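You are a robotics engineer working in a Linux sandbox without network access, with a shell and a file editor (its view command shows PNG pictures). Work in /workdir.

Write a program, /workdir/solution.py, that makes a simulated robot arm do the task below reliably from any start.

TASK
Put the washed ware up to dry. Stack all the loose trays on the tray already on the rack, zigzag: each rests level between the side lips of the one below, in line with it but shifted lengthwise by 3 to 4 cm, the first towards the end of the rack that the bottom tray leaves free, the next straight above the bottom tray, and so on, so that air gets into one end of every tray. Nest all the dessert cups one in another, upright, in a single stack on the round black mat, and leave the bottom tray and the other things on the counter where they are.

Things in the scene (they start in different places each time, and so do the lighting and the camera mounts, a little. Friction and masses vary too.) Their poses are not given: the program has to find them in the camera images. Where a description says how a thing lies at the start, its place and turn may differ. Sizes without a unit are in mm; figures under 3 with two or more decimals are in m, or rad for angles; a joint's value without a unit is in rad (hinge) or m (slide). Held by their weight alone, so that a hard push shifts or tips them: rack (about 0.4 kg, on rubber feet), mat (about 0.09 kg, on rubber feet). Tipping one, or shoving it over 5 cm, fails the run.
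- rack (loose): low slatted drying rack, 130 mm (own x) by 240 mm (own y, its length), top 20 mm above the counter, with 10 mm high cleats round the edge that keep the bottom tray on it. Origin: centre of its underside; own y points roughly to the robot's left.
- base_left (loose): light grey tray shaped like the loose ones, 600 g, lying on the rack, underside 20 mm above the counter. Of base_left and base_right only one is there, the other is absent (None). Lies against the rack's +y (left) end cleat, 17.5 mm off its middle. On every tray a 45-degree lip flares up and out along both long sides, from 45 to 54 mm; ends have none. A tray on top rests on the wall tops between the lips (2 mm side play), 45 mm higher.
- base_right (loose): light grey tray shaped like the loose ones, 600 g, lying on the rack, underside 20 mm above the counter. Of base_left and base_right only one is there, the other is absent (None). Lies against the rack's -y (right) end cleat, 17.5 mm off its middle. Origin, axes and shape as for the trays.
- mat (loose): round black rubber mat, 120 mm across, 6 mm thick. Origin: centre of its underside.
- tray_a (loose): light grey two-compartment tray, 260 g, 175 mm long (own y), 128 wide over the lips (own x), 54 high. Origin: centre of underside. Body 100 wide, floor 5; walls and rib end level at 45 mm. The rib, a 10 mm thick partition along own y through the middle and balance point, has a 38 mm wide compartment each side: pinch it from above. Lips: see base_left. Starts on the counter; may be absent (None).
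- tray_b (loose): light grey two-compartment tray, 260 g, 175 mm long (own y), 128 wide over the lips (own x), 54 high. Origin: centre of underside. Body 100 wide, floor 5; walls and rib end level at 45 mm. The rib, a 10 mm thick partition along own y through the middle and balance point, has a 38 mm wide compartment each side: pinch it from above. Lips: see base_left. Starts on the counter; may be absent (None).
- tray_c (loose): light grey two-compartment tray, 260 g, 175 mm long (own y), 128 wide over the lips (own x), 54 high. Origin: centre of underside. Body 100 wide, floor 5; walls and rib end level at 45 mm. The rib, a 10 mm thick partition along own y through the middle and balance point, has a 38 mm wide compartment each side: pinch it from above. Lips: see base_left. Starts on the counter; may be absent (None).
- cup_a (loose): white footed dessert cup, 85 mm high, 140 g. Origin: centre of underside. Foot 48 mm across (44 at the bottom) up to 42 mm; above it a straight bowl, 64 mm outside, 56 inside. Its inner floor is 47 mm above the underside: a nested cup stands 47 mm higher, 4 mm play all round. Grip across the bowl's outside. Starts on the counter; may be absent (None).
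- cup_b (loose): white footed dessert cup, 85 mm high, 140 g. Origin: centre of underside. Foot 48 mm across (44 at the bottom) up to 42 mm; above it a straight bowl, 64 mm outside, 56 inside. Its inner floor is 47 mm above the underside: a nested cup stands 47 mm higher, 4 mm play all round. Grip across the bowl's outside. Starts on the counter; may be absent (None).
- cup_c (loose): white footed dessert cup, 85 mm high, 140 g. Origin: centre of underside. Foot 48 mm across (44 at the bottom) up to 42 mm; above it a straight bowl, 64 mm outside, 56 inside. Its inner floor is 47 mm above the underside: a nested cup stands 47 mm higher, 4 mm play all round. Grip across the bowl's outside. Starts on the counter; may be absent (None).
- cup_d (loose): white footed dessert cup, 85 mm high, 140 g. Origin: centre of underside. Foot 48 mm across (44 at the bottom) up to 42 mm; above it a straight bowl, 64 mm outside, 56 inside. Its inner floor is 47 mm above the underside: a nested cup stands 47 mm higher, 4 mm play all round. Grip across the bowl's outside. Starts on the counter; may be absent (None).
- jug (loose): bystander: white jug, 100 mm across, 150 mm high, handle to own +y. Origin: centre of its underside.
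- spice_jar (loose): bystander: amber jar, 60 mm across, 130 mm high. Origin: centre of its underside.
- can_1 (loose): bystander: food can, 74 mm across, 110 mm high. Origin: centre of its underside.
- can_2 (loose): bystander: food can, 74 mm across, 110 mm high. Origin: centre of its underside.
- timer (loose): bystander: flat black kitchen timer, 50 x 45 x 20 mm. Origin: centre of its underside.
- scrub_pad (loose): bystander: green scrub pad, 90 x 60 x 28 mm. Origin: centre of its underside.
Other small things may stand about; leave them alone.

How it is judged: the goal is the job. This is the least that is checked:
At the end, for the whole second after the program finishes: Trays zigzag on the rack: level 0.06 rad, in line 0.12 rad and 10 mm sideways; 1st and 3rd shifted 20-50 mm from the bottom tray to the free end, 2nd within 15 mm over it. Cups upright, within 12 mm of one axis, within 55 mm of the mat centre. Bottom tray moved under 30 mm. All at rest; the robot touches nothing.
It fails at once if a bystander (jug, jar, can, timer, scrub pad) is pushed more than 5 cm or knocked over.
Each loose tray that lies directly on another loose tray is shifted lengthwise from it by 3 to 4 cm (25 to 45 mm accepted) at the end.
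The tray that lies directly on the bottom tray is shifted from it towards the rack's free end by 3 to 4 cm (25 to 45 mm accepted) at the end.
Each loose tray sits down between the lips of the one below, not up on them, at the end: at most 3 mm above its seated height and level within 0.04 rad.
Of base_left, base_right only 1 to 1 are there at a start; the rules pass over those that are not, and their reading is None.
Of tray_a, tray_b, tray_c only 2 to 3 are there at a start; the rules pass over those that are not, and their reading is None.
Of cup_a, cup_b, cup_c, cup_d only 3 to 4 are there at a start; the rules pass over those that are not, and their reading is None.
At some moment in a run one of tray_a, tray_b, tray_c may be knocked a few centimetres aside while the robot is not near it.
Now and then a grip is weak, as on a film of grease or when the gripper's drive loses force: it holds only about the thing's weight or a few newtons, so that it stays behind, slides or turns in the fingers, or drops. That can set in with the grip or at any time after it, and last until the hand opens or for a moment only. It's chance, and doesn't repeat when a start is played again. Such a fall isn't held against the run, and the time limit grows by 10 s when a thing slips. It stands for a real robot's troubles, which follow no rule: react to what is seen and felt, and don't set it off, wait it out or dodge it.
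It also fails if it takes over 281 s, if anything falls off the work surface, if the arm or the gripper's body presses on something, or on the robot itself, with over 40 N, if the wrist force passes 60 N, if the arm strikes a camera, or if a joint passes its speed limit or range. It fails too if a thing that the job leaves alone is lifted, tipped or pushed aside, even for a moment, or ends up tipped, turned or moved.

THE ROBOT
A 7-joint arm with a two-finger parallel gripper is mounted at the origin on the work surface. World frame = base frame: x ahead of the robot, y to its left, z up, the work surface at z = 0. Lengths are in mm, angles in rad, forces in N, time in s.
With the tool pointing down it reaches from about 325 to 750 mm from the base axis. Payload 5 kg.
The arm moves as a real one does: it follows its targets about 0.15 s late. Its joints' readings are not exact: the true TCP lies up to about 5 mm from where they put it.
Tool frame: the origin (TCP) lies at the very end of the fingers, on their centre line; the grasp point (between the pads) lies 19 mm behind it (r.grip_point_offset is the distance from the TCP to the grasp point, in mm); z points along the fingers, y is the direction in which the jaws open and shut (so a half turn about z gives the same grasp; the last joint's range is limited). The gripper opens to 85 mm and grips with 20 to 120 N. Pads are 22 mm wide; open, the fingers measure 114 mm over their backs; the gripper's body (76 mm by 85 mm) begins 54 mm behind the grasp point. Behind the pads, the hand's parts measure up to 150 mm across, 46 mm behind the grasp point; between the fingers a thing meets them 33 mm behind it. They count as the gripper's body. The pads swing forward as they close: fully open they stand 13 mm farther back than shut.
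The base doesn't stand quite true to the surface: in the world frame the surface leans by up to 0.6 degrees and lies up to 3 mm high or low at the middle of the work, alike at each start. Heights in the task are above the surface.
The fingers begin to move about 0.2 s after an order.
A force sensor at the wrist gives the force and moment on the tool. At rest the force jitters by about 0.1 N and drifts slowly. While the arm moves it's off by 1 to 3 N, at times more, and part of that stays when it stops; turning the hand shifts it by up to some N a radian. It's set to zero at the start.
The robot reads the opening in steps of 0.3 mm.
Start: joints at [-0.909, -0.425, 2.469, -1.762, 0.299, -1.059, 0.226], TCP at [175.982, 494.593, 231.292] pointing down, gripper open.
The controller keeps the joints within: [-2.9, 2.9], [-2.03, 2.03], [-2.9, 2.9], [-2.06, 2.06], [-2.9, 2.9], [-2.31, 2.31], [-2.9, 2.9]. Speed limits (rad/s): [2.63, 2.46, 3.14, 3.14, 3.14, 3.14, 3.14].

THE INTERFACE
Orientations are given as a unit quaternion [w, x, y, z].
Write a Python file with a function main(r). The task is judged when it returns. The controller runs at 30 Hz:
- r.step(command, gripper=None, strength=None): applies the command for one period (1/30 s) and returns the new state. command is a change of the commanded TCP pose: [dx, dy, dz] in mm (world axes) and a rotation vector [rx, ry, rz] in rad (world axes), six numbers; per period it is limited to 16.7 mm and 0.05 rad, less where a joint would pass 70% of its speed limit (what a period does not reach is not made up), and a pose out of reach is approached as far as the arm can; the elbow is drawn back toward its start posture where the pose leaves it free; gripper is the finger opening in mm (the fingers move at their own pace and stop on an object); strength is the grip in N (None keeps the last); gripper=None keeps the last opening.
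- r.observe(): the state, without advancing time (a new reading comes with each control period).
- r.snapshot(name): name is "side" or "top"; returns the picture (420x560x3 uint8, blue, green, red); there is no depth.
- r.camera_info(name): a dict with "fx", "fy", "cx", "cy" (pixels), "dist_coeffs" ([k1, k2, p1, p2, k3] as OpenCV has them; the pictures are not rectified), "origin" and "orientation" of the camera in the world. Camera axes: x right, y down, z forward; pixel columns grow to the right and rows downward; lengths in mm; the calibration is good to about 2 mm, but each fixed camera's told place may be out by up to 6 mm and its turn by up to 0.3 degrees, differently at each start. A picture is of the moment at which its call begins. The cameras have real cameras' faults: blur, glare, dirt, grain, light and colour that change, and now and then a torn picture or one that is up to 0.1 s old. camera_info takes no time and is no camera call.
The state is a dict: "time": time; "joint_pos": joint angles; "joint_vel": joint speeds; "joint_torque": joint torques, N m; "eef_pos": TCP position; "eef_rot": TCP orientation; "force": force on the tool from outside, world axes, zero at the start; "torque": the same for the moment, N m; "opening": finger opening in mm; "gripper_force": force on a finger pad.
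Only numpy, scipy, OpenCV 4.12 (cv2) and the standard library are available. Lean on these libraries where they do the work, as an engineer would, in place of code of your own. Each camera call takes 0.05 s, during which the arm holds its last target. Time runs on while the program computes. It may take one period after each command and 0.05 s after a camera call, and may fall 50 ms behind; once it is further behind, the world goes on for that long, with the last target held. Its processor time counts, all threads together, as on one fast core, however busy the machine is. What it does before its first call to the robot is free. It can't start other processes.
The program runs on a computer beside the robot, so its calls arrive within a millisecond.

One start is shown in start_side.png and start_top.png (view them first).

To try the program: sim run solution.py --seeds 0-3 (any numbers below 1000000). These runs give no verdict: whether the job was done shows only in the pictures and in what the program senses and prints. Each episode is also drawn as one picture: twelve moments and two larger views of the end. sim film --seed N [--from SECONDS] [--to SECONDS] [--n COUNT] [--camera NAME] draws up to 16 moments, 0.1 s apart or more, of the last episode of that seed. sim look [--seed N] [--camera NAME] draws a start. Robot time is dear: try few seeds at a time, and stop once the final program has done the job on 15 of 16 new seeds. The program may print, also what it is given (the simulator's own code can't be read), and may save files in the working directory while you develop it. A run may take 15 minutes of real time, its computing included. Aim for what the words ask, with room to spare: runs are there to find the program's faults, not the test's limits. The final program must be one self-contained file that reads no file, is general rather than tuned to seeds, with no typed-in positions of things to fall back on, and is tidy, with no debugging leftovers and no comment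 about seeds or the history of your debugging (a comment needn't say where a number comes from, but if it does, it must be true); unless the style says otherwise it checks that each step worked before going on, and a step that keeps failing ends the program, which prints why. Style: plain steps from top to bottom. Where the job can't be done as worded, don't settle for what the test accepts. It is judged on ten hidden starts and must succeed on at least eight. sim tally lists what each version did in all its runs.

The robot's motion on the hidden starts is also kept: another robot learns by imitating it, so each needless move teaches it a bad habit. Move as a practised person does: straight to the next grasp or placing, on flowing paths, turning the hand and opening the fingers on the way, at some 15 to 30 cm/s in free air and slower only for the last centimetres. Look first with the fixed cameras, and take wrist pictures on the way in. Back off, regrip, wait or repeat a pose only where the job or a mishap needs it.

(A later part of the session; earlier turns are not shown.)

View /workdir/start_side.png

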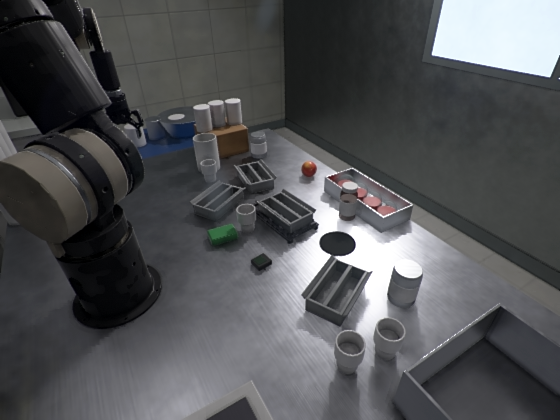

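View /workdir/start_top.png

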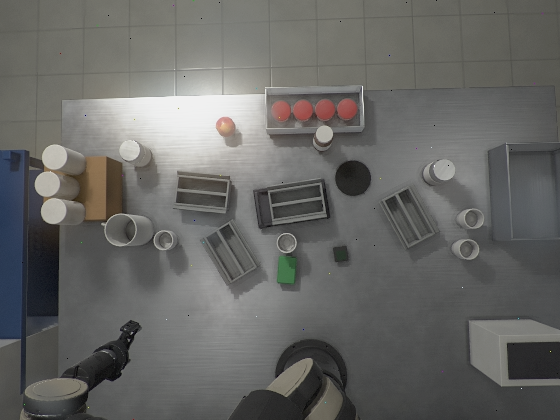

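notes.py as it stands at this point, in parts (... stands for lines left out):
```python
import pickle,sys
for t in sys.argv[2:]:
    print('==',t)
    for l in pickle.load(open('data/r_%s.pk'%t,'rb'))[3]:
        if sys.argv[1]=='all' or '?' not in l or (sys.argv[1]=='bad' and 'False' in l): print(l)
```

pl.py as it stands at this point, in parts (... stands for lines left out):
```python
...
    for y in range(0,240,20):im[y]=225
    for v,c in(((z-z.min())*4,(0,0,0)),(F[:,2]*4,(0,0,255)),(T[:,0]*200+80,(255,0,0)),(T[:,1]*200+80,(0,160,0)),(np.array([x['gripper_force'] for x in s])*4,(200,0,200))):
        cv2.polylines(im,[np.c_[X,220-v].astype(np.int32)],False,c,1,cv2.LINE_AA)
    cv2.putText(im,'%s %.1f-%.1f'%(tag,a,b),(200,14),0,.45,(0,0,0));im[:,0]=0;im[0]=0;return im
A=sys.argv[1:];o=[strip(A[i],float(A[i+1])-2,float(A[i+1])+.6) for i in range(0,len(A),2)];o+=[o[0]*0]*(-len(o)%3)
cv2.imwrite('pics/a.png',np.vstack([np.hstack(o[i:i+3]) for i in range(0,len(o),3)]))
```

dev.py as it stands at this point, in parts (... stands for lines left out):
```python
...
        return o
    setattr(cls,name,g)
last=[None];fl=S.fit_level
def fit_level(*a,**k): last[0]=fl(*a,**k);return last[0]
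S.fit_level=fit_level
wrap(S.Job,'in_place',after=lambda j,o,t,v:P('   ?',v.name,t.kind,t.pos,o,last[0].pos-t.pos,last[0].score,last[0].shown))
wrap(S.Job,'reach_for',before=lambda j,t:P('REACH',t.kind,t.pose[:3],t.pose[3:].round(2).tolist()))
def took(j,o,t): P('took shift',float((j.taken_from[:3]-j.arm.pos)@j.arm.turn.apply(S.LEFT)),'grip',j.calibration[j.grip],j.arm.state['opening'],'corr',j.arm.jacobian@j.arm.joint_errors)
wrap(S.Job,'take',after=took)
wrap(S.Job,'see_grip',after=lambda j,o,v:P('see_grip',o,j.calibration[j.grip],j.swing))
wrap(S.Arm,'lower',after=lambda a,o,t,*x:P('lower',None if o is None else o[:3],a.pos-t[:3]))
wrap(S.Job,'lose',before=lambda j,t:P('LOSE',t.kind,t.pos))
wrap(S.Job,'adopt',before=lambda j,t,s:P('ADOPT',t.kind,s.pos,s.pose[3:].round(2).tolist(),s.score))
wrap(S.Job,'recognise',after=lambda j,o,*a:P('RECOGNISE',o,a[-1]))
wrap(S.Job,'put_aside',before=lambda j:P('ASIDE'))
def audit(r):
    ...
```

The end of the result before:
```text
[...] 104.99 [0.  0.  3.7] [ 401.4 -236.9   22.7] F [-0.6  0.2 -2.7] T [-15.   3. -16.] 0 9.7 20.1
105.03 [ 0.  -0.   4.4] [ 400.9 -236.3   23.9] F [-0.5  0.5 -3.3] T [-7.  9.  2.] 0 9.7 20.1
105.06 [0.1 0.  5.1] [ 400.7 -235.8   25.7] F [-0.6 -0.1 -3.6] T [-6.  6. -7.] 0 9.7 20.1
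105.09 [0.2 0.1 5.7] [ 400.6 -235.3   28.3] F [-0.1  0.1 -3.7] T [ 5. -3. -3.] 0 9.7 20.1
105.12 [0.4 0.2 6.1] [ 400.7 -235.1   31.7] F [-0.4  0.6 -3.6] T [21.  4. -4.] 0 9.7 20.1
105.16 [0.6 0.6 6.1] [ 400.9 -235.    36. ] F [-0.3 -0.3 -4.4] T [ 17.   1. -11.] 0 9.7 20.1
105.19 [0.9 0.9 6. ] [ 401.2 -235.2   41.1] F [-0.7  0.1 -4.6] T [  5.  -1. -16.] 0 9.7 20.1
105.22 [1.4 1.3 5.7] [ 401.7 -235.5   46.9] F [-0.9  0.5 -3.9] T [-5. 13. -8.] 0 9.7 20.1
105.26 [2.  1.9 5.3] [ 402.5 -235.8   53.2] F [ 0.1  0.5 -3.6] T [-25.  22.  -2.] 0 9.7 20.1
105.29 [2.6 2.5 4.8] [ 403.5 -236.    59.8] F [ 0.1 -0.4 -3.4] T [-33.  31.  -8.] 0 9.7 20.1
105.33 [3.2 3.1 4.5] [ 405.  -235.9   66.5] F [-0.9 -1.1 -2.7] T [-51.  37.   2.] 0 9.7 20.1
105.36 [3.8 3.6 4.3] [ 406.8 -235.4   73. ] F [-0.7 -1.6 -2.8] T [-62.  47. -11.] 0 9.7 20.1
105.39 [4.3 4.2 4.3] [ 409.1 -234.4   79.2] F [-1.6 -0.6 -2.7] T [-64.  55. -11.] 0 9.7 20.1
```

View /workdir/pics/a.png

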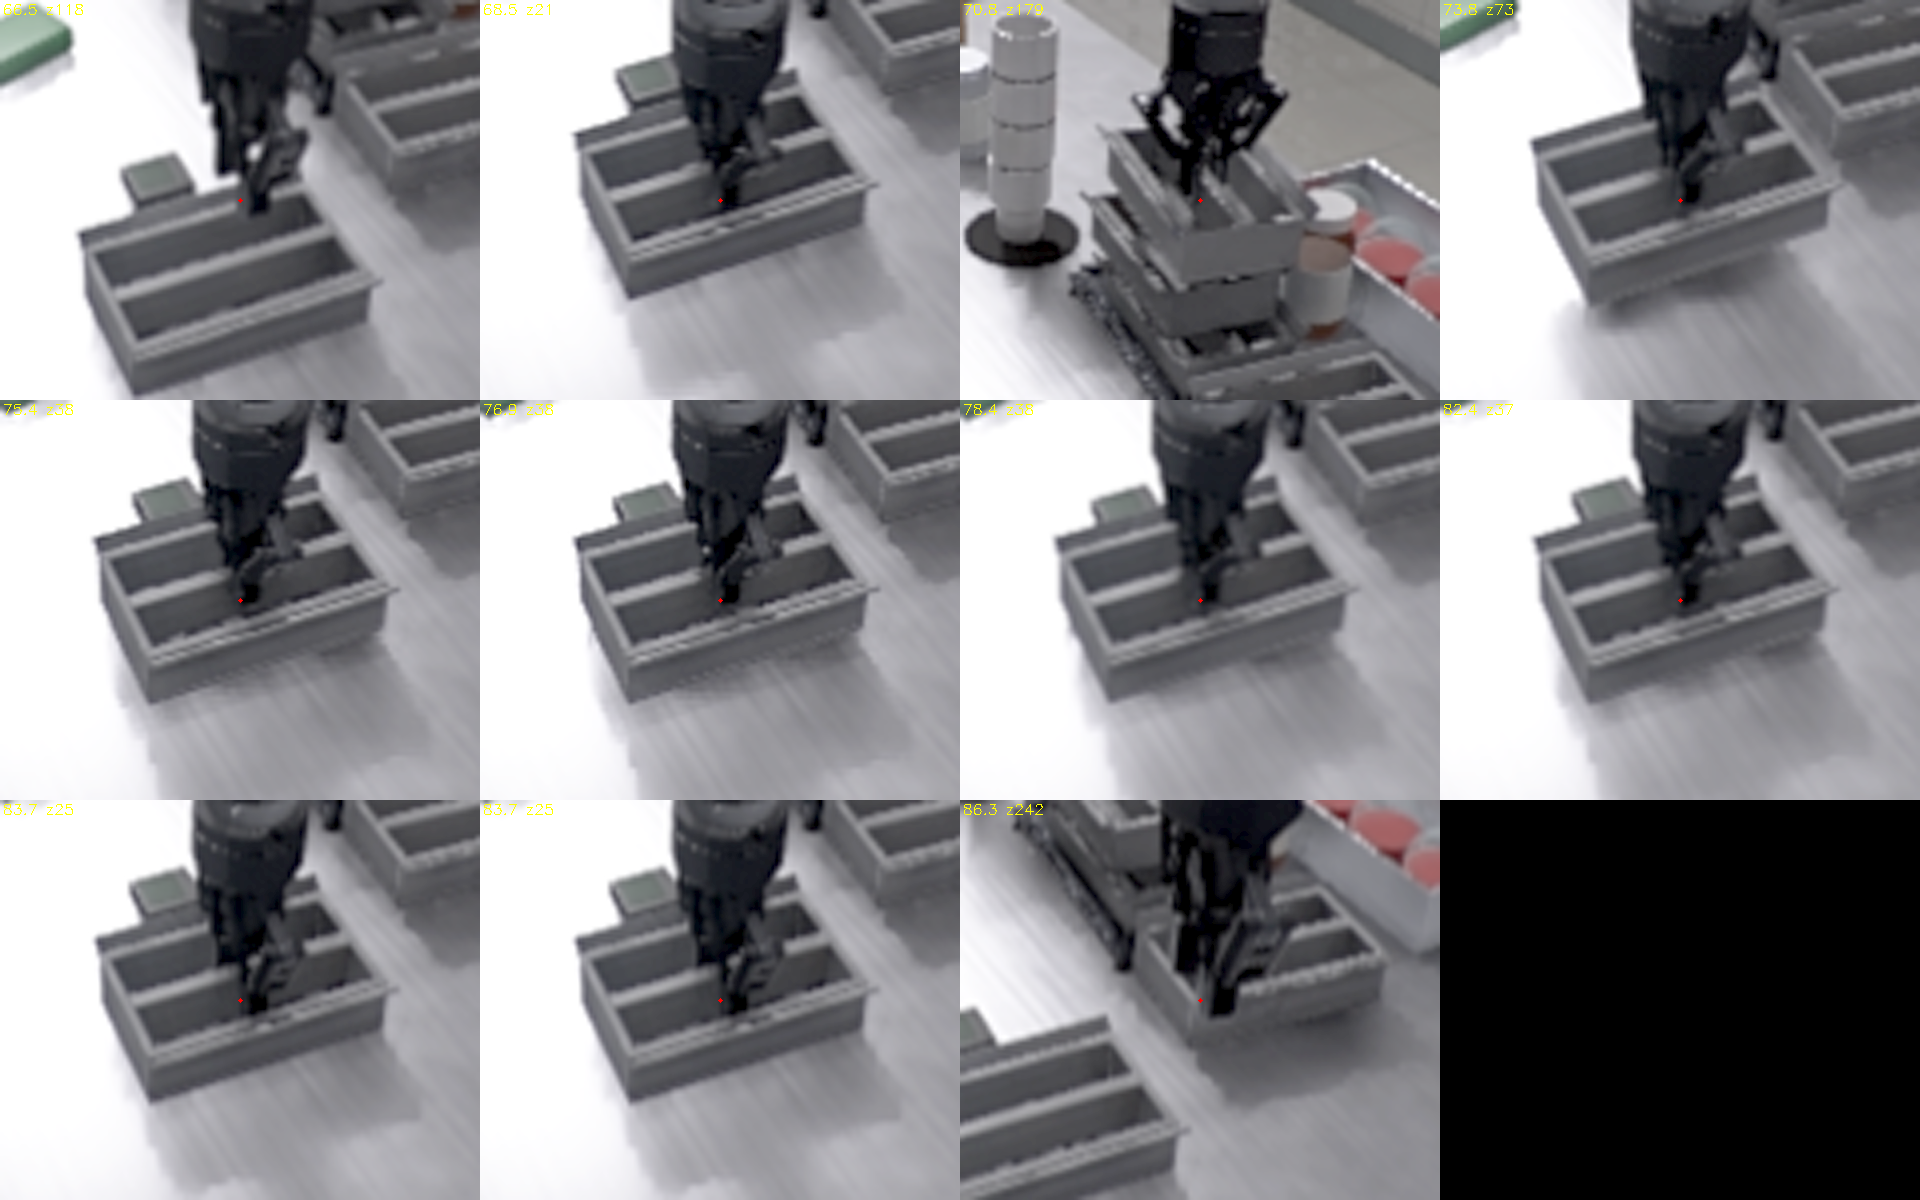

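```bash
cd /workdir && python3 - <<'E'
import pickle,numpy as np,cv2
def strip(tag,a,b):
    log=pickle.load(open('data/r_%s.pk'%tag,'rb'))[0];s=[l[2] for l in log if a<=l[2]['time']<=b]
    t=np.array([x['time'] for x in s]);im=np.full((260,1600,3),255,np.uint8);X=(t-a)/(b-a)*1600
    z=np.array([x['eef_pos'][2] for x in s]);F=np.array([x['force'] for x in s]);T=np.array([x['torque'] for x in s])
    for y in range(0,260,20):im[y]=225
    for v,c in((z,(0,0,0)),(F[:,2]*20+140,(0,0,255)),(np.array([x['opening'] for x in s])*20-150,(255,0,0)),(np.array([x['gripper_force'] for x in s])*10,(200,0,200))):
        cv2.polylines(im,[np.c_[X,240-v].astype(np.int32)],False,c,1,cv2.LINE_AA)
    cv2.putText(im,'%s %.1f-%.1f'%(tag,a,b),(200,14),0,.45,(0,0,0));im[0]=0;return im
cv2.imwrite('pics/a.png',np.vstack([strip('134970',a,a+7) for a in(68.3,90.6,104.4,127.6)]))
E
```

View /workdir/pics/a.png

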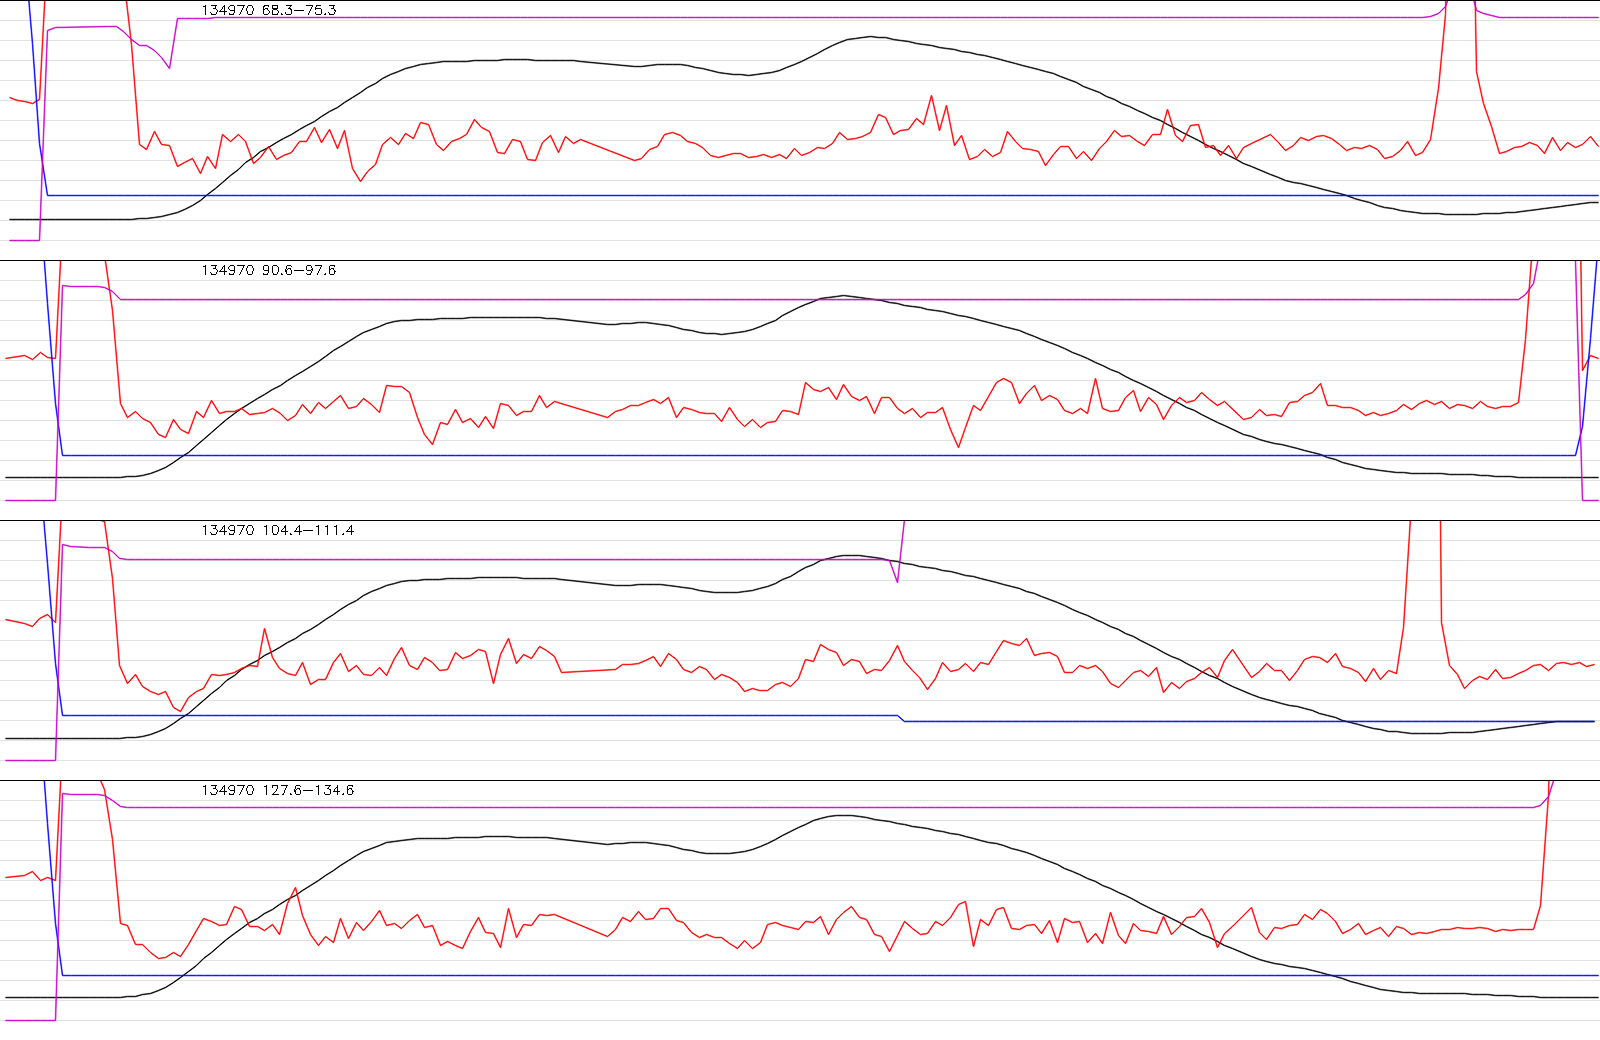

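```bash
cd /workdir && cat > slips.py <<'E'
import pickle,sys,numpy as np
np.set_printoptions(suppress=True,linewidth=220,precision=1)
for tag in sys.argv[1:]:
    log=pickle.load(open('data/r_%s.pk'%tag,'rb'))[0];S=[l[2] for l in log];g=np.array([s['gripper_force'] for s in S]);F=np.array([s['force'][2] for s in S]);last=-9;n=0
    for i in range(8,len(S)-8):
        if log[i][1]==0 and log[i-1][1]!=0:n+=1
        if all(log[k][1]==0 for k in range(i-8,i+1)) and g[i-3]>1 and abs(g[i]-g[i-1])>.25 and F[i-2:i+3].max()<.8 and S[i]['time']-last>1:
            last=S[i]['time'];print(tag,'%.1f'%last,'z%.0f'%S[i]['eef_pos'][2],'op',S[i-2]['opening'],S[i+8]['opening'],g[i-4:i+12],F[i-4:i+8])
    print(tag,n,'grips')
E
python3 slips.py 134839 134970 138273 137231 136656
```

```text
134839 8 grips
134970 69.0 z22 op 9.701999999999998 9.701999999999998 [20.9 20.  19.4 19.4 19.  18.2 17.2 22.2 22.2 22.2 22.2 22.2 22.2 22.2 22.2 22.2] [ 6.3  2.8 -2.2 -2.5 -1.6 -2.2 -2.3 -3.3 -3.1 -2.9 -3.7 -2.8]
134970 108.3 z198 op 9.701999999999998 9.408 [20.1 20.1 20.1 19.9 17.8 24.1 24.1 24.1 24.1 24.1 24.1 24.1 24.1 24.1 24.1 24.1] [-2.7 -2.5 -2.5 -2.  -1.3 -2.1 -2.5 -2.9 -3.5 -2.9 -2.1 -2.6]
134970 14 grips
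138273 40.6 z22 op 9.701999999999998 9.701999999999998 [20.4 20.3 20.2 20.  19.8 19.8 19.8 19.8 19.8 19.8 19.8 19.8 19.8 19.8 19.8 19.8] [ 1.1  0.7  0.3 -0.6 -2.6 -2.8 -3.  -3.2 -3.  -3.3 -3.3 -2.9]
138273 6 grips
137231 26.7 z115 op 64.68 62.327999999999996 [22.5 22.5 22.5 22.5 30.3 29.8 29.8 29.8 29.8 29.8 29.8 29.8 29.8 29.8 29.8 29.8] [-0.6 -1.  -0.7 -1.7 -2.3 -1.  -2.1 -2.8 -2.1 -1.7 -0.3 -0.7]
137231 6 grips
136656 36.8 z91 op 9.114 9.114 [58.3 58.3 58.3 58.3 58.7 58.5 58.5 58.5 58.6 58.6 58.6 58.6 58.6 58.6 58.6 58.6] [-3.7 -3.7 -3.6 -2.6 -4.4 -2.8 -3.5 -4.2 -2.7 -2.4 -2.8 -3.5]
136656 4 grips
```

```bash
cd /workdir && cat > tt.py <<'E'
import pickle,numpy as np,solution as S,time,cv2
from solution import *
np.set_printoptions(suppress=True,precision=1,linewidth=200)
C=[c for c in pickle.load(open('/tmp/cases.pk','rb')) if c[2].kind=='tray' and c[3].name=='side']
print(C[0][3].eye,len(C))
old=S.edges_of
def make(parts):
    def e(thing,eye):
        if thing.kind!='tray':return old(thing,eye)
        own=(eye-thing.pos)@thing.axes;x,y=np.sign(own[:2]);E=[TRAY_EDGES]
        if 'n' in parts:E+=[line((87.5*x,-48*x,45),(87.5*x,48*x,45),1,3.5)]
        if 'f' in parts:E+=[line((-87.5*x,-48,45),(-87.5*x,48,45),0,5)]
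        if 'b' in parts:E+=[line((87.5*x,-50,0),(87.5*x,50,0),0,5),line((-87,50*y,0),(87,50*y,0),0,9)]
        if 'v' in parts:E+=[line((87.5*a,50*b,0),(87.5*a,50*b,40),0,5) for a,b in((x,y),(x,-y),(-x,y))]
        if 'l' in parts:E+=[line((-87,-62*y,54),(87,-62*y,54),0,9)]
        if 'L' in parts:E+=[line((-87,62*y,54),(87,62*y,54),0,9)]
        E=np.vstack(E)
        if 'h' in parts:
            # hidden by the near lip
            t=(54-E[:,2])/(own[2]-E[:,2]);p=E[:,:3]+t[:,None]*(own-E[:,:3]);E=E[~((t>0)&(abs(p[:,0])<88)&(p[:,1]*y>57)&(E[:,1]*y<45))]
        return placed(E,thing.pose)
    return e
real=lambda c:(c[0],round(c[1],1)) in(('134839',50.4),('134970',68.5),('138273',62.9)) and c[4] is False
if __name__=='__main__':
  for parts in ('','n','nf','nb','nv','nl','nL','nh','nfbv','nfbvl','nfbvlh','nfbvlLh','nfvlh'):
    S.edges_of=make(parts);R=[];K=[]
    for c in C:
        tag,tm,t,v,o,_=c
        a=fit_level(v,t,4.6)
        if a.shown<.6:continue
        far=max(fit_level(v,t.moved(k*t.axes[:,0]),7,12).score for k in(-38,-25,25,38))
        (K if real(c) else R).append((a.score,a.score-far,*np.abs(v.image_plane(t.mark)@(a.pos-t.pos))))
    R=np.array(R);print('%-8s'%parts,len(R),'score',(np.percentile(R[:,0],[0,5,50])*100),'margin',np.percentile(R[:,1],[0,5,50])*100,'off',np.percentile(R[:,2:],90,axis=0),'real',*[np.array(k[:2])*100 for k in K])
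E
OMP_NUM_THREADS=1 python3 tt.py
```

```text
[  67.9 -813.1  721.6] 59
         37 score [52.6 60.7 92.3] margin [-29.1 -13.3  20.4] off [1.9 1.4] real [ 55.9 -36.3] [ 43.4 -11.8] [ 57.9 -40.2] [ 54.3 -41. ]
n        39 score [51.5 54.2 89.3] margin [-6.2 -1.7 28.8] off [1.9 1.4] real [ 49.5 -43.2] [ 41.3 -19. ] [ 46.4 -51.7] [ 43.5 -52.2]
nf       39 score [49.9 53.1 88. ] margin [-6.4 -3.6 32.3] off [1.8 1.4] real [ 44.  -43.3] [ 38.6 -22.9] [ 45.  -51.6] [ 42.3 -52. ]
nb       36 score [44.7 52.6 87.2] margin [-9.  -3.  27.2] off [2.1 2.1] real [ 48.1 -41.5] [ 35.1 -21.7] [ 52.  -43.8] [ 48.9 -44.8]
nv       43 score [36.4 44.9 80.5] margin [-8.8 -4.4 28.2] off [3.4 1.8] real [ 44.  -46.6] [ 32.3 -21.5] [ 41.3 -52.7] [ 40.2 -51.4]
nl       37 score [55.  59.6 87.4] margin [-4.5  0.2 28.7] off [2.4 1.4] real [ 48.1 -40. ] [ 42.5 -16. ] [ 50.1 -46.1] [ 46.5 -46.5]
nL       43 score [42.6 47.  83.2] margin [-7.6 -4.6 24.5] off [2.7 2. ] real [ 44.  -41.3] [ 43.2 -16.7] [ 48.2 -46.4] [ 46.  -46.4]
nh       39 score [51.5 54.2 89.3] margin [-6.2 -1.7 28.8] off [1.9 1.4] real [ 49.5 -43.2] [ 41.3 -19. ] [ 46.4 -51.7] [ 43.5 -52.2]
nfbv     38 score [42.9 45.2 78.3] margin [-9.1  0.7 29.5] off [2.7 2. ] real [ 38.7 -45.6] [ 28.1 -25.9] [ 46.1 -45.9] [ 43.5 -46.5]
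nfbvl    36 score [42.7 47.7 78.3] margin [-9.7  1.4 27.6] off [2.2 1.9] real [ 38.5 -42.9] [ 30.6 -22.7] [ 47.7 -43.7] [ 45.  -44.3]
nfbvlh   36 score [42.7 47.7 78.3] margin [-9.7  1.4 27.6] off [2.2 1.9] real [ 38.5 -42.9] [ 30.6 -22.7] [ 47.7 -43.7] [ 45.  -44.3]
nfbvlLh  39 score [38.5 46.2 75.6] margin [-8.4 -3.  24.7] off [2.4 2. ] real [ 36.9 -39.1] [ 31.9 -21.4] [ 48.6 -40.8] [ 46.6 -41.3]
nfvlh    39 score [46.7 49.9 79.2] margin [-4.7  2.1 27.9] off [2.1 1.5] real [ 39.2 -44. ] [ 34.1 -20.2] [ 43.1 -49.1] [ 40.9 -49.2]
```

```bash
cd /workdir && python3 - <<'E'
s=open('solution.py').read()
def rep(a,b,n=1):
    global s
    assert s.count(a)==n,(a,s.count(a)); s=s.replace(a,b)
rep('''    if thing.kind == 'tray':
        return placed(TRAY_EDGES, thing.pose)
    sections, bore = ROUND[thing.kind]
    own_eye = (eye - thing.pos) @ thing.axes
''','''    own_eye = (eye - thing.pos) @ thing.axes
    if thing.kind == 'tray':
        near_end = line((87.5, -48, 45), (87.5, 48, 45), 1, 3.5)
        near_end[:, :6] *= np.tile([np.sign(own_eye[0])] * 2 + [1], 2)
        return placed(np.vstack([TRAY_EDGES] + [near_end] * bool(abs(own_eye[0]) > own_eye[2] / 2)), thing.pose)
    sections, bore = ROUND[thing.kind]
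''')
rep('''    def lower(self, target, axis, speed_at, beyond=0.):
        """Come down the axis to the target. Stops at a touch and returns its force and moment, else None."""''',
'''    def lower(self, target, axis, speed_at, beyond=0., each_period=lambda: None):
        """Come down the axis to the target. Stops at a touch and returns its force and moment, else None."""''')
rep('''            speed = min(speed + 300 * DT, speed_at(height))
''','''            each_period()
            speed = min(speed + 300 * DT, speed_at(height))
''')
i=s.index("# ---------------------------------------------------------------- the job")
s=s[:i]+'''# ---------------------------------------------------------------- the job

@dataclass
class Grip:
    """A thing in the fingers."""
    thing: Thing
    taken_from: np.ndarray      # the thing's pose before it was lifted
    taken_at: float             # the height read for the hand then
    offset: object              # the calibration's unknown for the thing's origin in the hand's frame
    swing: float = 0.           # the thing's turn about the jaws' axis
    doubt: float = 0.           # how much lower than it is thought to the thing may hang
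    pad_force: float = None     # steady for as long as the thing stays put


class Job:
    """What is where, and the steps that move the ware."""

    def __init__(self, r):
        self.r, self.arm, self.calibration = r, Arm(r), Calibration()
        self.things, self.grip = [], None
        top, side = self.look('top', 3), self.look('side', 3)
        base, others = read_scene(top, side)
        self.things = [base] + others
        self.loose = [thing for thing in others if thing.kind in GRIP_WIDTH]
        self.lost = []
        self.piles = {'tray': [base], 'cup': [thing for thing in others if thing.kind == 'mat']}
        for thing in self.things:
            self.calibration.rest(thing)
            self.calibration.saw_resting(top, thing, thing)
        for thing in self.loose + [base]:
            seen = fit_level(side, thing, 16)
            if seen.score > SURE[thing.kind]:
                self.calibration.saw_resting(side, seen, thing)
        self.recalibrate()
        self.free_end = heading(base.pose[3])
        self.homes = [replace(thing) for thing in self.loose]
        # With the jaws along the side camera's line of sight, it sees best what the jaws do not centre.
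        self.cup_yaw = azimuth(self.piles['cup'][0].pos - side.eye) + np.pi / 2

    @property
    def held(self):
        return self.grip and self.grip.thing

    def remaining(self, kind):
        return [thing for thing in self.loose + self.lost + [self.held] if thing and thing.kind == kind]

    # ---- checking that things are where they should be

    def look(self, camera, frames=1):
        if self.held:
            self.held.pose = self.pose_in_hand()
        return View(camera, self.r.camera_info(camera), [self.r.snapshot(camera) for _ in range(frames)],
                    self.calibration[camera], self.arm.balls(), list(self.things))

    def recalibrate(self):
        self.calibration.solve()
        self.arm.joint_errors = self.calibration['joints']

    def in_place(self, thing, view):
        """Whether the view shows the thing where it should be; None if it cannot tell."""
        seen = fit_level(view, thing)
        off = np.abs(view.image_plane(thing.mark) @ (seen.pos - thing.pos))
        clear = seen.shown > (.25 if thing.kind == 'tray' and view.name == 'top' else .6)
        if thing.kind == 'tray' and seen.score < .9:    # its long edges still fit if it has slid lengthwise
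            slid = fit_level(view, thing, 7, 45)
            if slid.score > seen.score + .13:
                return False if clear else None
        if seen.score > SURE[thing.kind] and off[0] < 5 and off[1] < (5 if view.name == 'top' else 10):
            if seen.shown > .4 and thing in self.calibration.places:
                self.calibration.saw_resting(view, seen, thing)
            return True
        faint = thing.kind == 'tray' and view.name == 'side' and .45 < seen.score <= SURE['tray']
        return False if clear and not faint else None

    def missing(self, things, views):
        """The things that one view shows gone and no other shows in place. A second picture has to agree."""
        gone = []
        for thing in things:
            doubters = []
            for view in views:
                verdict = self.in_place(thing, view)
                if verdict:
                    break
                doubters += [view.name] * (verdict is False)
            else:
                if doubters and self.in_place(thing, self.look(doubters[0], 3)) is False:
                    gone.append(thing)
        return gone

    def review(self, views):
        """Check all the ware at rest, and mark as lost what is not where it should be."""
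        trays, cups = self.piles['tray'], self.piles['cup']
        self.follow_base(views[0])
        for thing in self.missing(self.loose + trays[1:] + cups[1:][-1:], views):
            self.lose(thing)
        self.recalibrate()
        askew = [tray for layer, tray in enumerate(trays) if layer and not self.on_seat(tray, layer)]
        if askew:
            self.lose(askew[0])

    def follow_base(self, top):
        """While the bottom tray is bare, see whether it has been nudged along the rack."""
        base = self.piles['tray'][0]
        if len(self.piles['tray']) == 1 and self.in_place(base, top) is False:
            seen = fit_level(top, base, 12, 36)
            if seen.score > .85 and seen.shown > .6:
                base.pose = seen.pose
                self.calibration.rest(base, (1, 1, 1))

    def on_seat(self, thing, layer=None):
        off = thing.pos - self.seat(thing.kind, layer)[:3]
        return abs(off @ self.free_end) < 5 and abs(off @ np.cross(UP, self.free_end)) < 4.5

    # ---- finding things again

    def lose(self, thing):
        """The thing, and whatever stands on it, has to be found again."""
        pile = self.piles[thing.kind]
        layer = pile.index(thing) if thing in pile else len(pile)
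        for gone in pile[layer:] or [thing] * (thing not in self.lost):
            self.lost.append(gone)
            self.things.remove(gone)
            self.calibration.places.pop(gone, None)
        del pile[layer:]
        self.loose = [other for other in self.loose if other is not thing]

    def adopt(self, thing, seen, among):
        """The lost thing is the one seen, and joins the list."""
        self.lost.remove(thing)
        self.things.append(thing)
        among.append(thing)
        thing.pose = seen.pose
        self.calibration.rest(thing, (1, 1, 1))

    def search(self, thing):
        """Find a lost thing: from where the hand is if that will do, else with the arm swung out of the way."""
        seen = self.find_nearby(thing, self.look('top', 3), self.look('side', 3))
        if seen:
            return self.adopt(thing, seen, self.loose)
        last, now = azimuth(thing.pos), azimuth(self.arm.goal)
        for bearing in sorted(np.clip([last + .75, last - .75], -1., 1.2),
                              key=lambda b: (abs(b - last) < .6, abs(b - now))):
            yaw = self.arm.goal[3] + bearing - azimuth(self.arm.goal)
            self.arm.go(self.path(level(560 * heading(bearing) + 240 * UP, yaw), 60, 0))
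            top, side = self.look('top', 3), self.look('side', 3)
            seen = self.find_seated(thing, top, side)
            if seen:
                return self.adopt(thing, seen, self.piles[thing.kind])
            seen = find_stray_tray(top, side) if thing.kind == 'tray' else find_stray_cup(top, side)
            if seen:
                return self.adopt(thing, seen, self.loose)
        raise Failure(f'a {thing.kind} is lost, or lies where it cannot be gripped')

    def find_nearby(self, thing, top, side):
        """The thing standing on the counter near where it was, if the pictures leave no doubt of it."""
        if abs(thing.pos[2] - surface(thing.pos)) > 4:
            return None
        if thing.kind == 'cup':
            return find_stray_cup(top, side) or (thing if self.in_place(thing, side) else None)
        return max((tray for view in (top, side) for tray in find_level_trays(view)
                    if tray.score > .85 and tray.shown > .7 and gap(tray.pos, thing.pos) < 130
                    and all(other.distance(tray.pos) > 30 for other in self.things)),
                   key=lambda tray: tray.score, default=None)

    def find_seated(self, thing, top, side):
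        """The thing sitting properly on its pile, if it does."""
        seated = replace(thing, pose=self.seat(thing.kind))
        above, beside = fit_level(top, seated, 5), fit_level(side, seated, 5)
        sure = above.score > SURE[thing.kind] + .15 and beside.score > SURE[thing.kind] - .05
        return above if sure and self.on_seat(above) and gap(above.pos, beside.pos) < 5 else None

    # ---- planning

    def seat(self, kind, layer=None):
        """The pose for a layer of a pile, by default the next."""
        pile = self.piles[kind]
        layer = layer or len(pile)
        below = pile[layer - 1]
        if kind == 'cup':
            return level(below.pos + PITCH[below.kind] * UP, self.cup_yaw)
        return level(below.pos + PITCH[kind] * UP - (-1) ** layer * ZIGZAG * self.free_end, pile[0].pose[3])

    def blocks_seat(self, thing):
        seated = Thing(thing.kind, self.seat(thing.kind))
        return thing.top > seated.pos[2] - 5 and seated.room(thing) < 5

    def free_place(self, thing):
        """The nearest of the places where such things stood at the start that is clear now."""
        others = [other for other in self.things + self.lost if other is not thing]
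        return max((home for home in self.homes if home.kind == thing.kind),
                   key=lambda home: min(10, *map(home.room, others)) - gap(home.pos, self.arm.goal) / 300).pose

    def next_of(self, kind):
        """The thing to move next: first whatever is in the way of the pile, from the top, else the nearest."""
        ready = [thing for thing in self.loose if thing.kind == kind]
        in_the_way = [thing for thing in ready if self.blocks_seat(thing)]
        if in_the_way:
            return max(in_the_way, key=lambda thing: thing.mark[2])
        if self.arm.leans_back():       # the arc that swings the shoulder comes down best far out and to the right
            ready = [thing for thing in ready if np.hypot(*thing.pos[:2]) > 520 and thing.pos[1] < 0] or ready
        return min(ready, key=lambda thing: gap(thing.pos, self.arm.goal))

    def path(self, end, rise, fall):
        body = hand_points(GRIP_WIDTH[self.held.kind] if self.held else 85)
        if self.held:
            own = Rotation.from_rotvec(self.grip.swing * LEFT).apply(self.held.underside())
            body = np.vstack([body, own + self.calibration[self.grip.offset]])
        obstacles = [thing for thing in self.things + self.lost if thing is not self.held]
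        if not self.arm.leans_back():
            return rounded(route(self.arm.goal, end, rise, fall, body, obstacles))
        over = arch(shifted(self.arm.goal, max(0, 230 - self.arm.goal[2]) * UP), end)
        onward = rounded(route(over[-1], end, 0, fall, body, obstacles))
        return rounded(np.vstack([self.arm.goal, rounded(over + [onward[20]], 40), onward[21:]]))

    def grasp_pose(self, thing):
        """Where the hand takes the thing. A cup allows any yaw: clear of its neighbours, with little turning."""
        arm, pos = self.arm, thing.pos + thing.axes[:, 2] * GRIP_HEIGHT[thing.kind]
        if thing.kind == 'tray':
            return np.r_[pos, arm.nearest_yaw(pos, thing.pose[3]), thing.pose[4:]]
        hand, others = hand_points(OPENING['cup']) + 8 * UP, [other for other in self.things if other is not thing]
        before = arm.wrist_angle(arm.goal, arm.goal[3])
        after = arm.wrist_angle(self.seat('cup'), self.cup_yaw)

        def merit(pose):
            points = rotation(pose).apply(hand) + pos
            room = min(np.min(other.distance(points), where=points[:, 2] < other.top + 12, initial=28)
                       for other in others)
            wrist = arm.wrist_angle(pos, pose[3])
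            return room - 3 * abs(wrist - before) - 3 * abs(half_turns(wrist - after))

        return max((level(pos, arm.nearest_yaw(pos, yaw)) for yaw in YAWS[::2]), key=merit)

    # ---- the thing in the hand

    def point_in_hand(self):
        return self.arm.state['eef_pos'], {'joints': self.arm.jacobian, self.grip.offset: self.arm.turn.as_matrix()}

    def pose_in_hand(self):
        return pose_of(self.arm.pos + self.arm.turn.apply(self.calibration[self.grip.offset]),
                       self.arm.turn * Rotation.from_rotvec(self.grip.swing * LEFT), self.arm.goal[3])

    def hand_pose_for(self, pose):
        """Where the hand has to be for the held thing to have a level pose."""
        turn = rotation(pose) * Rotation.from_rotvec(-self.grip.swing * LEFT)
        return pose_of(pose[:3] - turn.apply(self.calibration[self.grip.offset]), turn, pose[3])

    def feel_grip(self):
        """Notice at once if the thing slides in the fingers, which changes the force on the pads, or leaves them."""
        arm, grip, thing = self.arm, self.grip, self.held
        if arm.state['opening'] < GRIP_WIDTH[thing.kind] * .8 - 3:
            stayed = gap(arm.pos, grip.taken_from) < 30 and arm.pos[2] < grip.taken_from[2] + 140
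            thing.pose = grip.taken_from if stayed else level(arm.pos * [1, 1, 0] + 10 * UP, arm.goal[3])
            self.grip, arm.opening = None, OPENING[thing.kind]
            self.lose(thing)
            arm.stop()
            raise Mishap(f'the {thing.kind} slipped out of the fingers')
        if grip.pad_force is None:
            grip.pad_force = arm.state['gripper_force'] if arm.state['eef_pos'][2] > grip.taken_at + 1 else None
        elif abs(arm.state['gripper_force'] - grip.pad_force) > 1:
            grip.pad_force, grip.doubt = arm.state['gripper_force'], FULL_SLIDE[thing.kind]

    def see_grip(self, view):
        """Refine where the thing lies in the fingers, or raise a doubt if it is not where it should be."""
        thing = self.held
        seen = fit([view], thing, list(zip(view.image_plane(thing.mark), (8, 5))))
        if seen.score > SURE[thing.kind] - .05:
            self.calibration.saw(view, seen, self.point_in_hand(), 6)
            self.recalibrate()
        elif self.find_in_fingers(view).score > seen.score + .13:
            self.grip.doubt = FULL_SLIDE[thing.kind]

    def find_in_fingers(self, view):
        """The held thing as the view shows it, allowing for a slide and a swing between the pads."""
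        thing, grip = self.held, self.grip
        along, jaws, up = self.arm.turn.as_matrix().T
        pads = self.arm.pos + 15 * up - thing.mark
        lowest = FULL_SLIDE[thing.kind] + GRIP_HEIGHT[thing.kind] + self.calibration[grip.offset][2]
        middle = lowest - FULL_SLIDE[thing.kind] / 2
        guesses = [thing.moved(pads - Rotation.from_rotvec(swing * jaws).apply(pads) - middle * up, swing * jaws)
                   for swing in np.arange(-3, 4) * .12]
        return max((fit([view], guess, [(along, 3), (up, FULL_SLIDE[thing.kind] / 2 + 2)], [(jaws, .035)])
                    for guess in guesses), key=lambda seen: seen.score - .2 * abs(seen.tilt - thing.tilt))

    def remeasure_grip(self):
        """With the arm at rest, see how the thing lies in the fingers after a slip."""
        seen, grip, turn = self.find_in_fingers(self.look('side', 3)), self.grip, self.arm.turn
        if seen.score > SURE[seen.kind] - .1:
            grip.offset = self.calibration.unknown(turn.inv().apply(seen.pos - self.arm.pos), [1, .4, 2])
            swing = (turn.inv() * rotation(seen.pose)).as_rotvec()[1]
            grip.swing, grip.doubt = swing * (abs(swing) > .06), 3.

    # ---- the steps

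    def reach_for(self, thing):
        """Bring the open fingers down round a cup's bowl or a tray's rib."""
        arm, grasp = self.arm, self.grasp_pose(thing)
        axis, start = rotation(grasp).apply(UP), arm.goal
        for _ in arm.follow(self.path(shifted(grasp, 70 * axis), 50 * (gap(start, grasp) > 60), 15), last=85):
            if gap(arm.goal, start) > 40 or gap(arm.goal, grasp) < 20:
                arm.opening = OPENING[thing.kind]
        if thing.kind == 'tray' and self.missing([thing], [self.look('side')]):
            arm.wait(.3)
            self.lose(thing)
            raise Mishap('the tray has moved')
        touch = arm.lower(grasp, axis, lambda height: np.interp(height, [0, 8, 36, 50], [12, 42, 42, 85]))
        if touch is not None:
            self.finger_met(thing, touch)

    def finger_met(self, thing, touch):
        """A finger on a cup's rim tells to which side the cup stands; a tray is looked for anew."""
        arm = self.arm
        along, jaws, up = arm.turn.as_matrix().T
        if thing.kind == 'cup':
            beside = arm.state['eef_pos'] + 12 * np.sign(touch[3:] @ along) * jaws, {'joints': arm.jacobian}
            self.calibration.equate(beside, self.calibration.resting(thing), jaws[None] / 1.2)
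            self.recalibrate()
        else:
            self.lose(thing)
        arm.go(rounded([arm.goal, shifted(arm.goal, 40 * up)]))
        raise Mishap(f'a finger met the {thing.kind}')

    def take(self, thing):
        """Close the fingers on the thing, and use the pause to check the rest of the ware."""
        arm, layers = self.arm, len(self.piles[thing.kind])
        arm.wait(.1)
        arm.opening, ordered_at = 0, arm.state['time']
        arm.wait(.13)
        top = self.look('top')
        arm.wait_for_fingers(ordered_at)
        if abs(arm.state['opening'] - GRIP_WIDTH[thing.kind]) > 5:
            self.open_hand(thing.kind)
            self.lose(thing)
            raise Mishap(f'the fingers did not close on the {thing.kind}')
        self.grip = Grip(thing, thing.pose, arm.state['eef_pos'][2],
                         self.calibration.unknown(-GRIP_HEIGHT[thing.kind] * UP, [10, .4, 6]))
        self.loose.remove(thing)
        self.calibration.equate(self.point_in_hand(), self.calibration.resting(thing), arm.turn.as_matrix().T[::2] / .8)
        del self.calibration.places[thing]
        side = self.look('side')
        seen = fit([side], thing, list(zip(side.image_plane(thing.mark), (10, 7))))
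        if seen.score > SURE[thing.kind] + .05:
            self.calibration.saw(side, seen, self.point_in_hand(), 3 if thing.kind == 'cup' else 1.2)
        self.review([top, side])
        if len(self.piles[thing.kind]) < layers:
            self.let_go(self.loose, self.pose_in_hand())
            raise Mishap(f'the pile of {thing.kind}s has been disturbed')

    def carry(self, destination, below=None):
        """Take the held thing to just above its destination, a function that gives the pose."""
        arm, pile = self.arm, self.piles['tray']
        yaw = arm.nearest_yaw(destination()[:3], destination()[3])
        hover = (below.top - destination()[2] if below else 0) + CLEARANCE
        unchecked = below in pile[1:]

        def target():
            return self.hand_pose_for(level(destination()[:3], yaw))

        for _ in arm.follow(self.path(shifted(target(), hover * UP), 40, 12), last=60):
            self.feel_grip()
            if unchecked and gap(arm.pos, below.pos) < 180:     # a last look before the load hides the pile
                unchecked = False
                if self.missing([below], [self.look('top')]):
                    self.lose(below)
                    raise Mishap('the pile of trays has been disturbed')
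        if not self.grip.doubt:
            self.see_grip(self.look('side'))
        if self.grip.doubt:
            arm.wait(.4)
            self.remeasure_grip()
            arm.go(rounded([arm.goal, shifted(target(), (hover - 10) * UP)]))
        return target

    def set_down(self, target):
        """Lower the held thing until it is felt to stand. If it catches on a rim or lip, move off that and go on."""
        arm, grip, nudge, caught_at = self.arm, self.grip, np.zeros(3), 0.

        def speed_at(height):
            free = min(height - grip.doubt, abs(height - caught_at)) - 1.5
            return np.clip(free / .33, 8 if grip.doubt else 5, 65)

        for _ in range(4):
            touch = arm.lower(shifted(target(), nudge), UP, speed_at, 4 + 3 * bool(grip.doubt), self.feel_grip)
            if touch is not None and grip.doubt > 3:
                self.remeasure_grip()
            caught_at = arm.pos[2] - target()[2]
            if touch is None or caught_at < 4 + grip.doubt:
                return touch is not None and not grip.doubt
            lever = self.pose_in_hand()[:3] - arm.pos - arm.turn.apply(SENSOR * UP)
            nudge = nudge - 3.5 * unit(np.cross(UP, touch[3:] - np.cross(lever, touch[:3])))
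            arm.go(rounded([arm.goal, shifted(arm.goal, 6 * UP)]))
            grip.pad_force, grip.taken_at = None, -np.inf
        raise Mishap(f'the {self.held.kind} would not go down')

    def open_hand(self, kind):
        """Returns a picture from above, taken while the fingers open."""
        self.arm.opening, ordered_at = OPENING[kind], self.arm.state['time']
        self.arm.step(trim=False)
        top = self.look('top')
        self.arm.wait_for_fingers(ordered_at)
        return top

    def let_go(self, among, pose, felt=False):
        """Release the held thing at a pose; it joins the list."""
        thing = self.held
        thing.pose = pose
        self.calibration.rest(thing)
        self.calibration.equate(self.point_in_hand(), self.calibration.resting(thing),
                                np.diag([1, 1, 1 if felt else .1]) / (3 if self.grip.doubt else 1))
        self.recalibrate()
        self.grip = None
        among.append(thing)
        return self.open_hand(thing.kind)

    def put_on_pile(self):
        kind = self.held.kind
        felt = self.set_down(self.carry(lambda: self.seat(kind), self.piles[kind][-1]))
        top = self.let_go(self.piles[kind], self.seat(kind), felt)
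        self.review([top, self.look('side')])

    def put_aside(self):
        place = self.free_place(self.held)
        felt = self.set_down(self.carry(lambda: place))
        self.let_go(self.loose, place, felt)

    def move_one(self, kind):
        """Bring one more thing to its pile, or do what has to be done before that."""
        lost = [thing for thing in self.lost if thing.kind == kind]
        if self.held:
            return self.put_aside()
        if lost and not any(self.blocks_seat(thing) for thing in self.loose if thing.kind == kind):
            return self.search(lost[-1])
        thing = self.next_of(kind)
        self.reach_for(thing)
        self.take(thing)
        if any(self.blocks_seat(other) for other in self.loose + self.lost if other.kind == kind):
            self.put_aside()
        else:
            self.put_on_pile()


'''+s[s.index("def main(r):"):]
rep('''    def distance(self, points):
''','''    def room(self, other):
        """Horizontal distance to another thing."""
        return other.distance(self.underside() @ self.axes.T + self.pos).min()

    def distance(self, points):
''')
rep('''OPENING = {'tray': 33, 'cup': 85}
''','''OPENING = {'tray': 33, 'cup': 85}
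FULL_SLIDE = {'tray': 25, 'cup': 36}    # how far a thing can slide down and still be between the pads
''')
rep('''def stereo_height(''','''def find_stray_cup(top, side):
    """The clearest upright cup on the counter that is not yet known, or None."""
    return max((cup for cup in find_round('cup', top, side, 10) if cup.score > .55 and cup.shown > .8
                and all(other.distance(cup.pos) > 20 for other in top.things if other.kind != 'mat')),
               key=lambda cup: cup.score, default=None)


def stereo_height(''')
rep('''    def brake(self):
        """Come to a smooth stop."""
        velocity = self.recent[-1] - self.recent[-2]
        for share in np.linspace(.85, 0, 6):
''','''    def stop(self):
        """Come to a stop: smoothly, but without sinking any further."""
        velocity = self.recent[-1] - self.recent[-2]
        if velocity[2] < 0:
            velocity[2] = 0
            self.goal = np.r_[self.goal[:2], self.pos[2], self.goal[3:]]
            self.recent.extend([np.r_[pose[:2], self.pos[2], pose[3:]] for pose in self.recent])
        for share in np.linspace(.85, 0, 6):
''')
open('solution.py','w').write(s)

d=open('dev.py').read()
d=d.replace("float((j.taken_from[:3]-j.arm.pos)@j.arm.turn.apply(S.LEFT)),'grip',j.calibration[j.grip]","float((j.grip.taken_from[:3]-j.arm.pos)@j.arm.turn.apply(S.LEFT)),'grip',j.calibration[j.grip.offset]")
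d=d.replace("P('see_grip',o,j.calibration[j.grip],j.swing))","P('see_grip',j.calibration[j.grip.offset],j.grip.doubt))\nwrap(S.Job,'remeasure_grip',after=lambda j,o:P('REMEASURE',j.calibration[j.grip.offset],j.grip.swing,j.grip.doubt))\nwrap(S.Job,'find_in_fingers',after=lambda j,o,v:P('in_fingers',o.pos-j.held.pos,o.tilt,o.score,o.shown))")
d=d.replace("before=lambda j,t,s:P('ADOPT'","before=lambda j,t,s,a:P('ADOPT',a is j.loose")
d=d.replace("wrap(S.Job,'recognise',after=lambda j,o,*a:P('RECOGNISE',o,a[-1]))","wrap(S.Job,'search',before=lambda j,*a:P('SEARCH'))")
d=d.replace("def fit_level(*a,**k): last[0]=fl(*a,**k);return last[0]","def fit_level(*a,**k):\n    o=fl(*a,**k)\n    if len(a)==2: last[0]=o\n    return o")
open('dev.py','w').write(d)
E
cat > t2.py <<'E'
import pickle,numpy as np,solution as S,time,types
np.set_printoptions(suppress=True,precision=1,linewidth=200)
C=pickle.load(open('/tmp/cases.pk','rb'));j=types.SimpleNamespace(calibration=types.SimpleNamespace(places={}));n={};t0=time.time()
for tag,tm,t,v,o,seen in C:
    r=S.Job.in_place(j,t,v);k=(t.kind,v.name,r);n[k]=n.get(k,0)+1
    if r is False or o is False:a=S.fit_level(v,t);print(tag,'%.1f'%tm,t.kind,v.name,o,'->',r,a.pos-t.pos,'%.2f %.2f'%(a.score,a.shown))
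print(n,(time.time()-t0)/len(C))
E
OMP_NUM_THREADS=1 python3 t2.py; OMP_NUM_THREADS=1 python3 off.py
```

```text
134839 50.4 tray top False -> False [-2.1  9.8  0. ] 0.53 1.00
134839 50.4 tray side False -> False [0.6 0.3 0. ] 0.49 0.94
134839 50.4 tray top False -> False [-1.6  5.   0. ] 0.54 1.00
134839 58.4 tray top True -> False [-5.3  1.1 -0. ] 0.90 0.78
134839 59.2 tray side False -> None [-1.   2.2 -0. ] 0.67 0.38
134839 59.2 tray side False -> True [-4.7  0.6 -0. ] 0.72 0.38
134970 56.3 tray side False -> None [  3. -11.   0.] 0.57 0.60
134970 56.3 tray side False -> None [  2.5 -10.9   0. ] 0.57 0.60
134970 68.5 tray top False -> False [-7.   0.3  0. ] 0.26 1.00
134970 68.5 tray side False -> False [-0.1  3.5  0. ] 0.41 1.00
134970 68.5 tray top False -> False [-3.6 10.2  0. ] 0.31 1.00
134970 70.8 tray side False -> None [-3.6 11.3  0. ] 0.39 0.52
134970 70.8 tray side False -> None [  4.8 -10.5   0. ] 0.56 0.51
138273 31.6 tray side False -> True [ 0.2 -0.1  0. ] 0.73 1.00
138273 31.6 tray side False -> None [-0.1 -0.7  0. ] 0.60 1.00
138273 46.8 tray side False -> None [ 2.9  3.1 -0. ] 0.66 1.00
138273 46.8 tray side False -> None [-0.5 -2.8 -0. ] 0.58 1.00
138273 54.0 tray side False -> None [-0.2  2.9  0. ] 0.54 0.64
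138273 54.0 tray side False -> None [ -2.4 -10.6   0. ] 0.49 0.64
138273 62.9 tray side False -> False [-9.4 -5.2  0. ] 0.51 0.92
138273 62.9 tray side False -> False [-8.9 -6.1 -0. ] 0.47 0.92
138273 68.3 tray side False -> None [-0.9 -3.2  0. ] 0.45 0.55
137231 37.3 tray side False -> True [ 0.8 -1.   0. ] 0.75 0.77
137231 37.3 tray side False -> True [ 0.8 -1.   0. ] 0.74 0.77
{('tray', 'top', True): 122, ('cup', 'top', True): 63, ('cup', 'top', None): 19, ('cup', 'side', True): 17, ('tray', 'top', None): 19, ('tray', 'side', True): 36, ('tray', 'top', False): 5, ('tray', 'side', False): 4, ('tray', 'side', None): 19, ('cup', 'side', None): 2} 0.0032503082861308178
0 0.35 0.02 tra0.99 tra0.99 tra0.97 jug0.80 cup0.82 cup0.80 mat0.94 cup0.75 can0.75 jar0.76 can0.58 1.0 0 [0.97, 0.3]
1 0.36 0.02 tra0.98 tra0.98 tra0.96 tra0.95 jug0.77 cup0.86 cup0.82 mat0.89 can0.74 cup0.62 can0.70 jar0.80 1.0 0 [0.96, 0.2]
2 0.35 0.02 tra0.98 tra0.98 tra0.96 tra0.97 jug0.74 cup0.86 cup0.84 mat0.96 cup0.76 can0.71 cup0.61 jar0.81 can0.53 1.0 0 [0.91, 0.47]
3 0.33 0.02 tra0.97 tra0.96 tra0.95 jug0.76 cup0.81 cup0.77 cup0.72 mat0.88 cup0.63 jar0.82 can0.65 can0.61 1.0 0 [0.91, 0.14]
4 0.44 0.03 tra0.98 tra0.99 tra0.98 tra0.97 cup0.87 cup0.87 cup0.87 jug0.69 mat0.96 cup0.73 can0.67 can0.66 jar0.79 -1.0 0 [0.93, 0.44]
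5 0.34 0.03 tra0.97 tra0.98 tra0.97 cup0.82 cup0.80 jug0.66 mat0.90 cup0.71 cup0.69 jar0.81 can0.65 can0.54 -1.0 0 [0.91, 0.07]
6 0.36 0.02 tra0.98 tra0.99 tra0.98 tra0.93 cup0.83 cup0.77 jug0.65 mat0.94 cup0.68 can0.71 jar0.81 can0.61 1.0 0 [0.98, 0.14]
7 0.32 0.02 tra0.99 tra0.99 tra0.97 jug0.79 cup0.83 cup0.83 cup0.80 mat0.86 can0.68 jar0.79 can0.60 1.0 0 [0.97, 0.12]
8 0.34 0.02 tra0.97 tra0.98 tra0.98 cup0.85 jug0.72 cup0.81 cup0.81 mat0.96 cup0.72 can0.69 jar0.77 can0.61 -1.0 0 [0.98, 0.07]
9 0.39 0.02 tra0.98 tra0.98 tra0.98 tra0.97 cup0.87 cup0.86 jug0.67 mat0.94 can0.73 cup0.63 jar0.78 can0.56 -1.0 0 [0.94, -0.04]
10 0.38 0.02 tra0.95 tra0.98 tra0.94 jug0.80 cup0.77 cup0.77 mat0.88 cup0.70 can0.73 jar0.85 can0.61 1.0 0 [0.97, 0.13]
11 0.34 0.02 tra0.98 tra0.98 tra0.98 tra0.91 cup0.77 mat0.94 cup0.66 cup0.64 jug0.48 can0.66 jar0.75 can0.57 -1.0 0 [0.95, 0.04]
12 0.38 0.02 tra0.97 tra0.98 tra0.97 tra0.98 jug0.76 cup0.74 mat0.90 cup0.72 cup0.71 can0.71 can0.69 jar0.81 1.0 0 [0.92, 0.14]
13 0.34 0.02 tra0.98 tra0.97 tra0.98 tra0.96 cup0.86 cup0.86 cup0.84 jug0.64 mat0.91 cup0.59 jar0.82 can0.60 can0.57 1.0 0 [0.74, 0.33]
14 0.35 0.02 tra0.98 tra0.97 tra0.98 jug0.80 cup0.80 cup0.77 cup0.75 cup0.75 mat0.91 can0.68 can0.59 jar0.66 -1.0 0 [0.98, 0.11]
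15 0.35 0.02 tra0.98 tra0.98 tra0.98 tra0.98 jug0.74 cup0.82 cup0.82 mat0.96 cup0.70 can0.66 can0.65 jar0.69 -1.0 0 [0.93, 0.07]
16 0.39 0.02 tra0.98 tra0.98 tra0.98 jug0.76 cup0.77 mat0.95 cup0.74 cup0.68 can0.73 jar0.83 can0.67 1.0 0 [0.96, 0.15]
17 0.34 0.02 tra0.95 tra0.98 tra0.96 tra0.95 jug0.73 mat0.94 cup0.72 cup0.71 cup0.62 can0.65 can0.58 jar0.72 -1.0 0 [0.96, 0.15]
18 0.35 0.03 tra0.99 tra0.98 tra0.98 tra0.97 cup0.90 cup0.89 cup0.89 jug0.71 cup0.67 can0.74 mat0.83 jar0.81 can0.65 -1.0 0 [0.96, 0.2]
19 0.33 0.02 tra0.98 tra0.98 tra0.94 jug0.81 mat0.96 cup0.74 cup0.67 can0.73 can0.70 cup0.59 jar0.77 -1.0 0 [0.96, 0.32]
```

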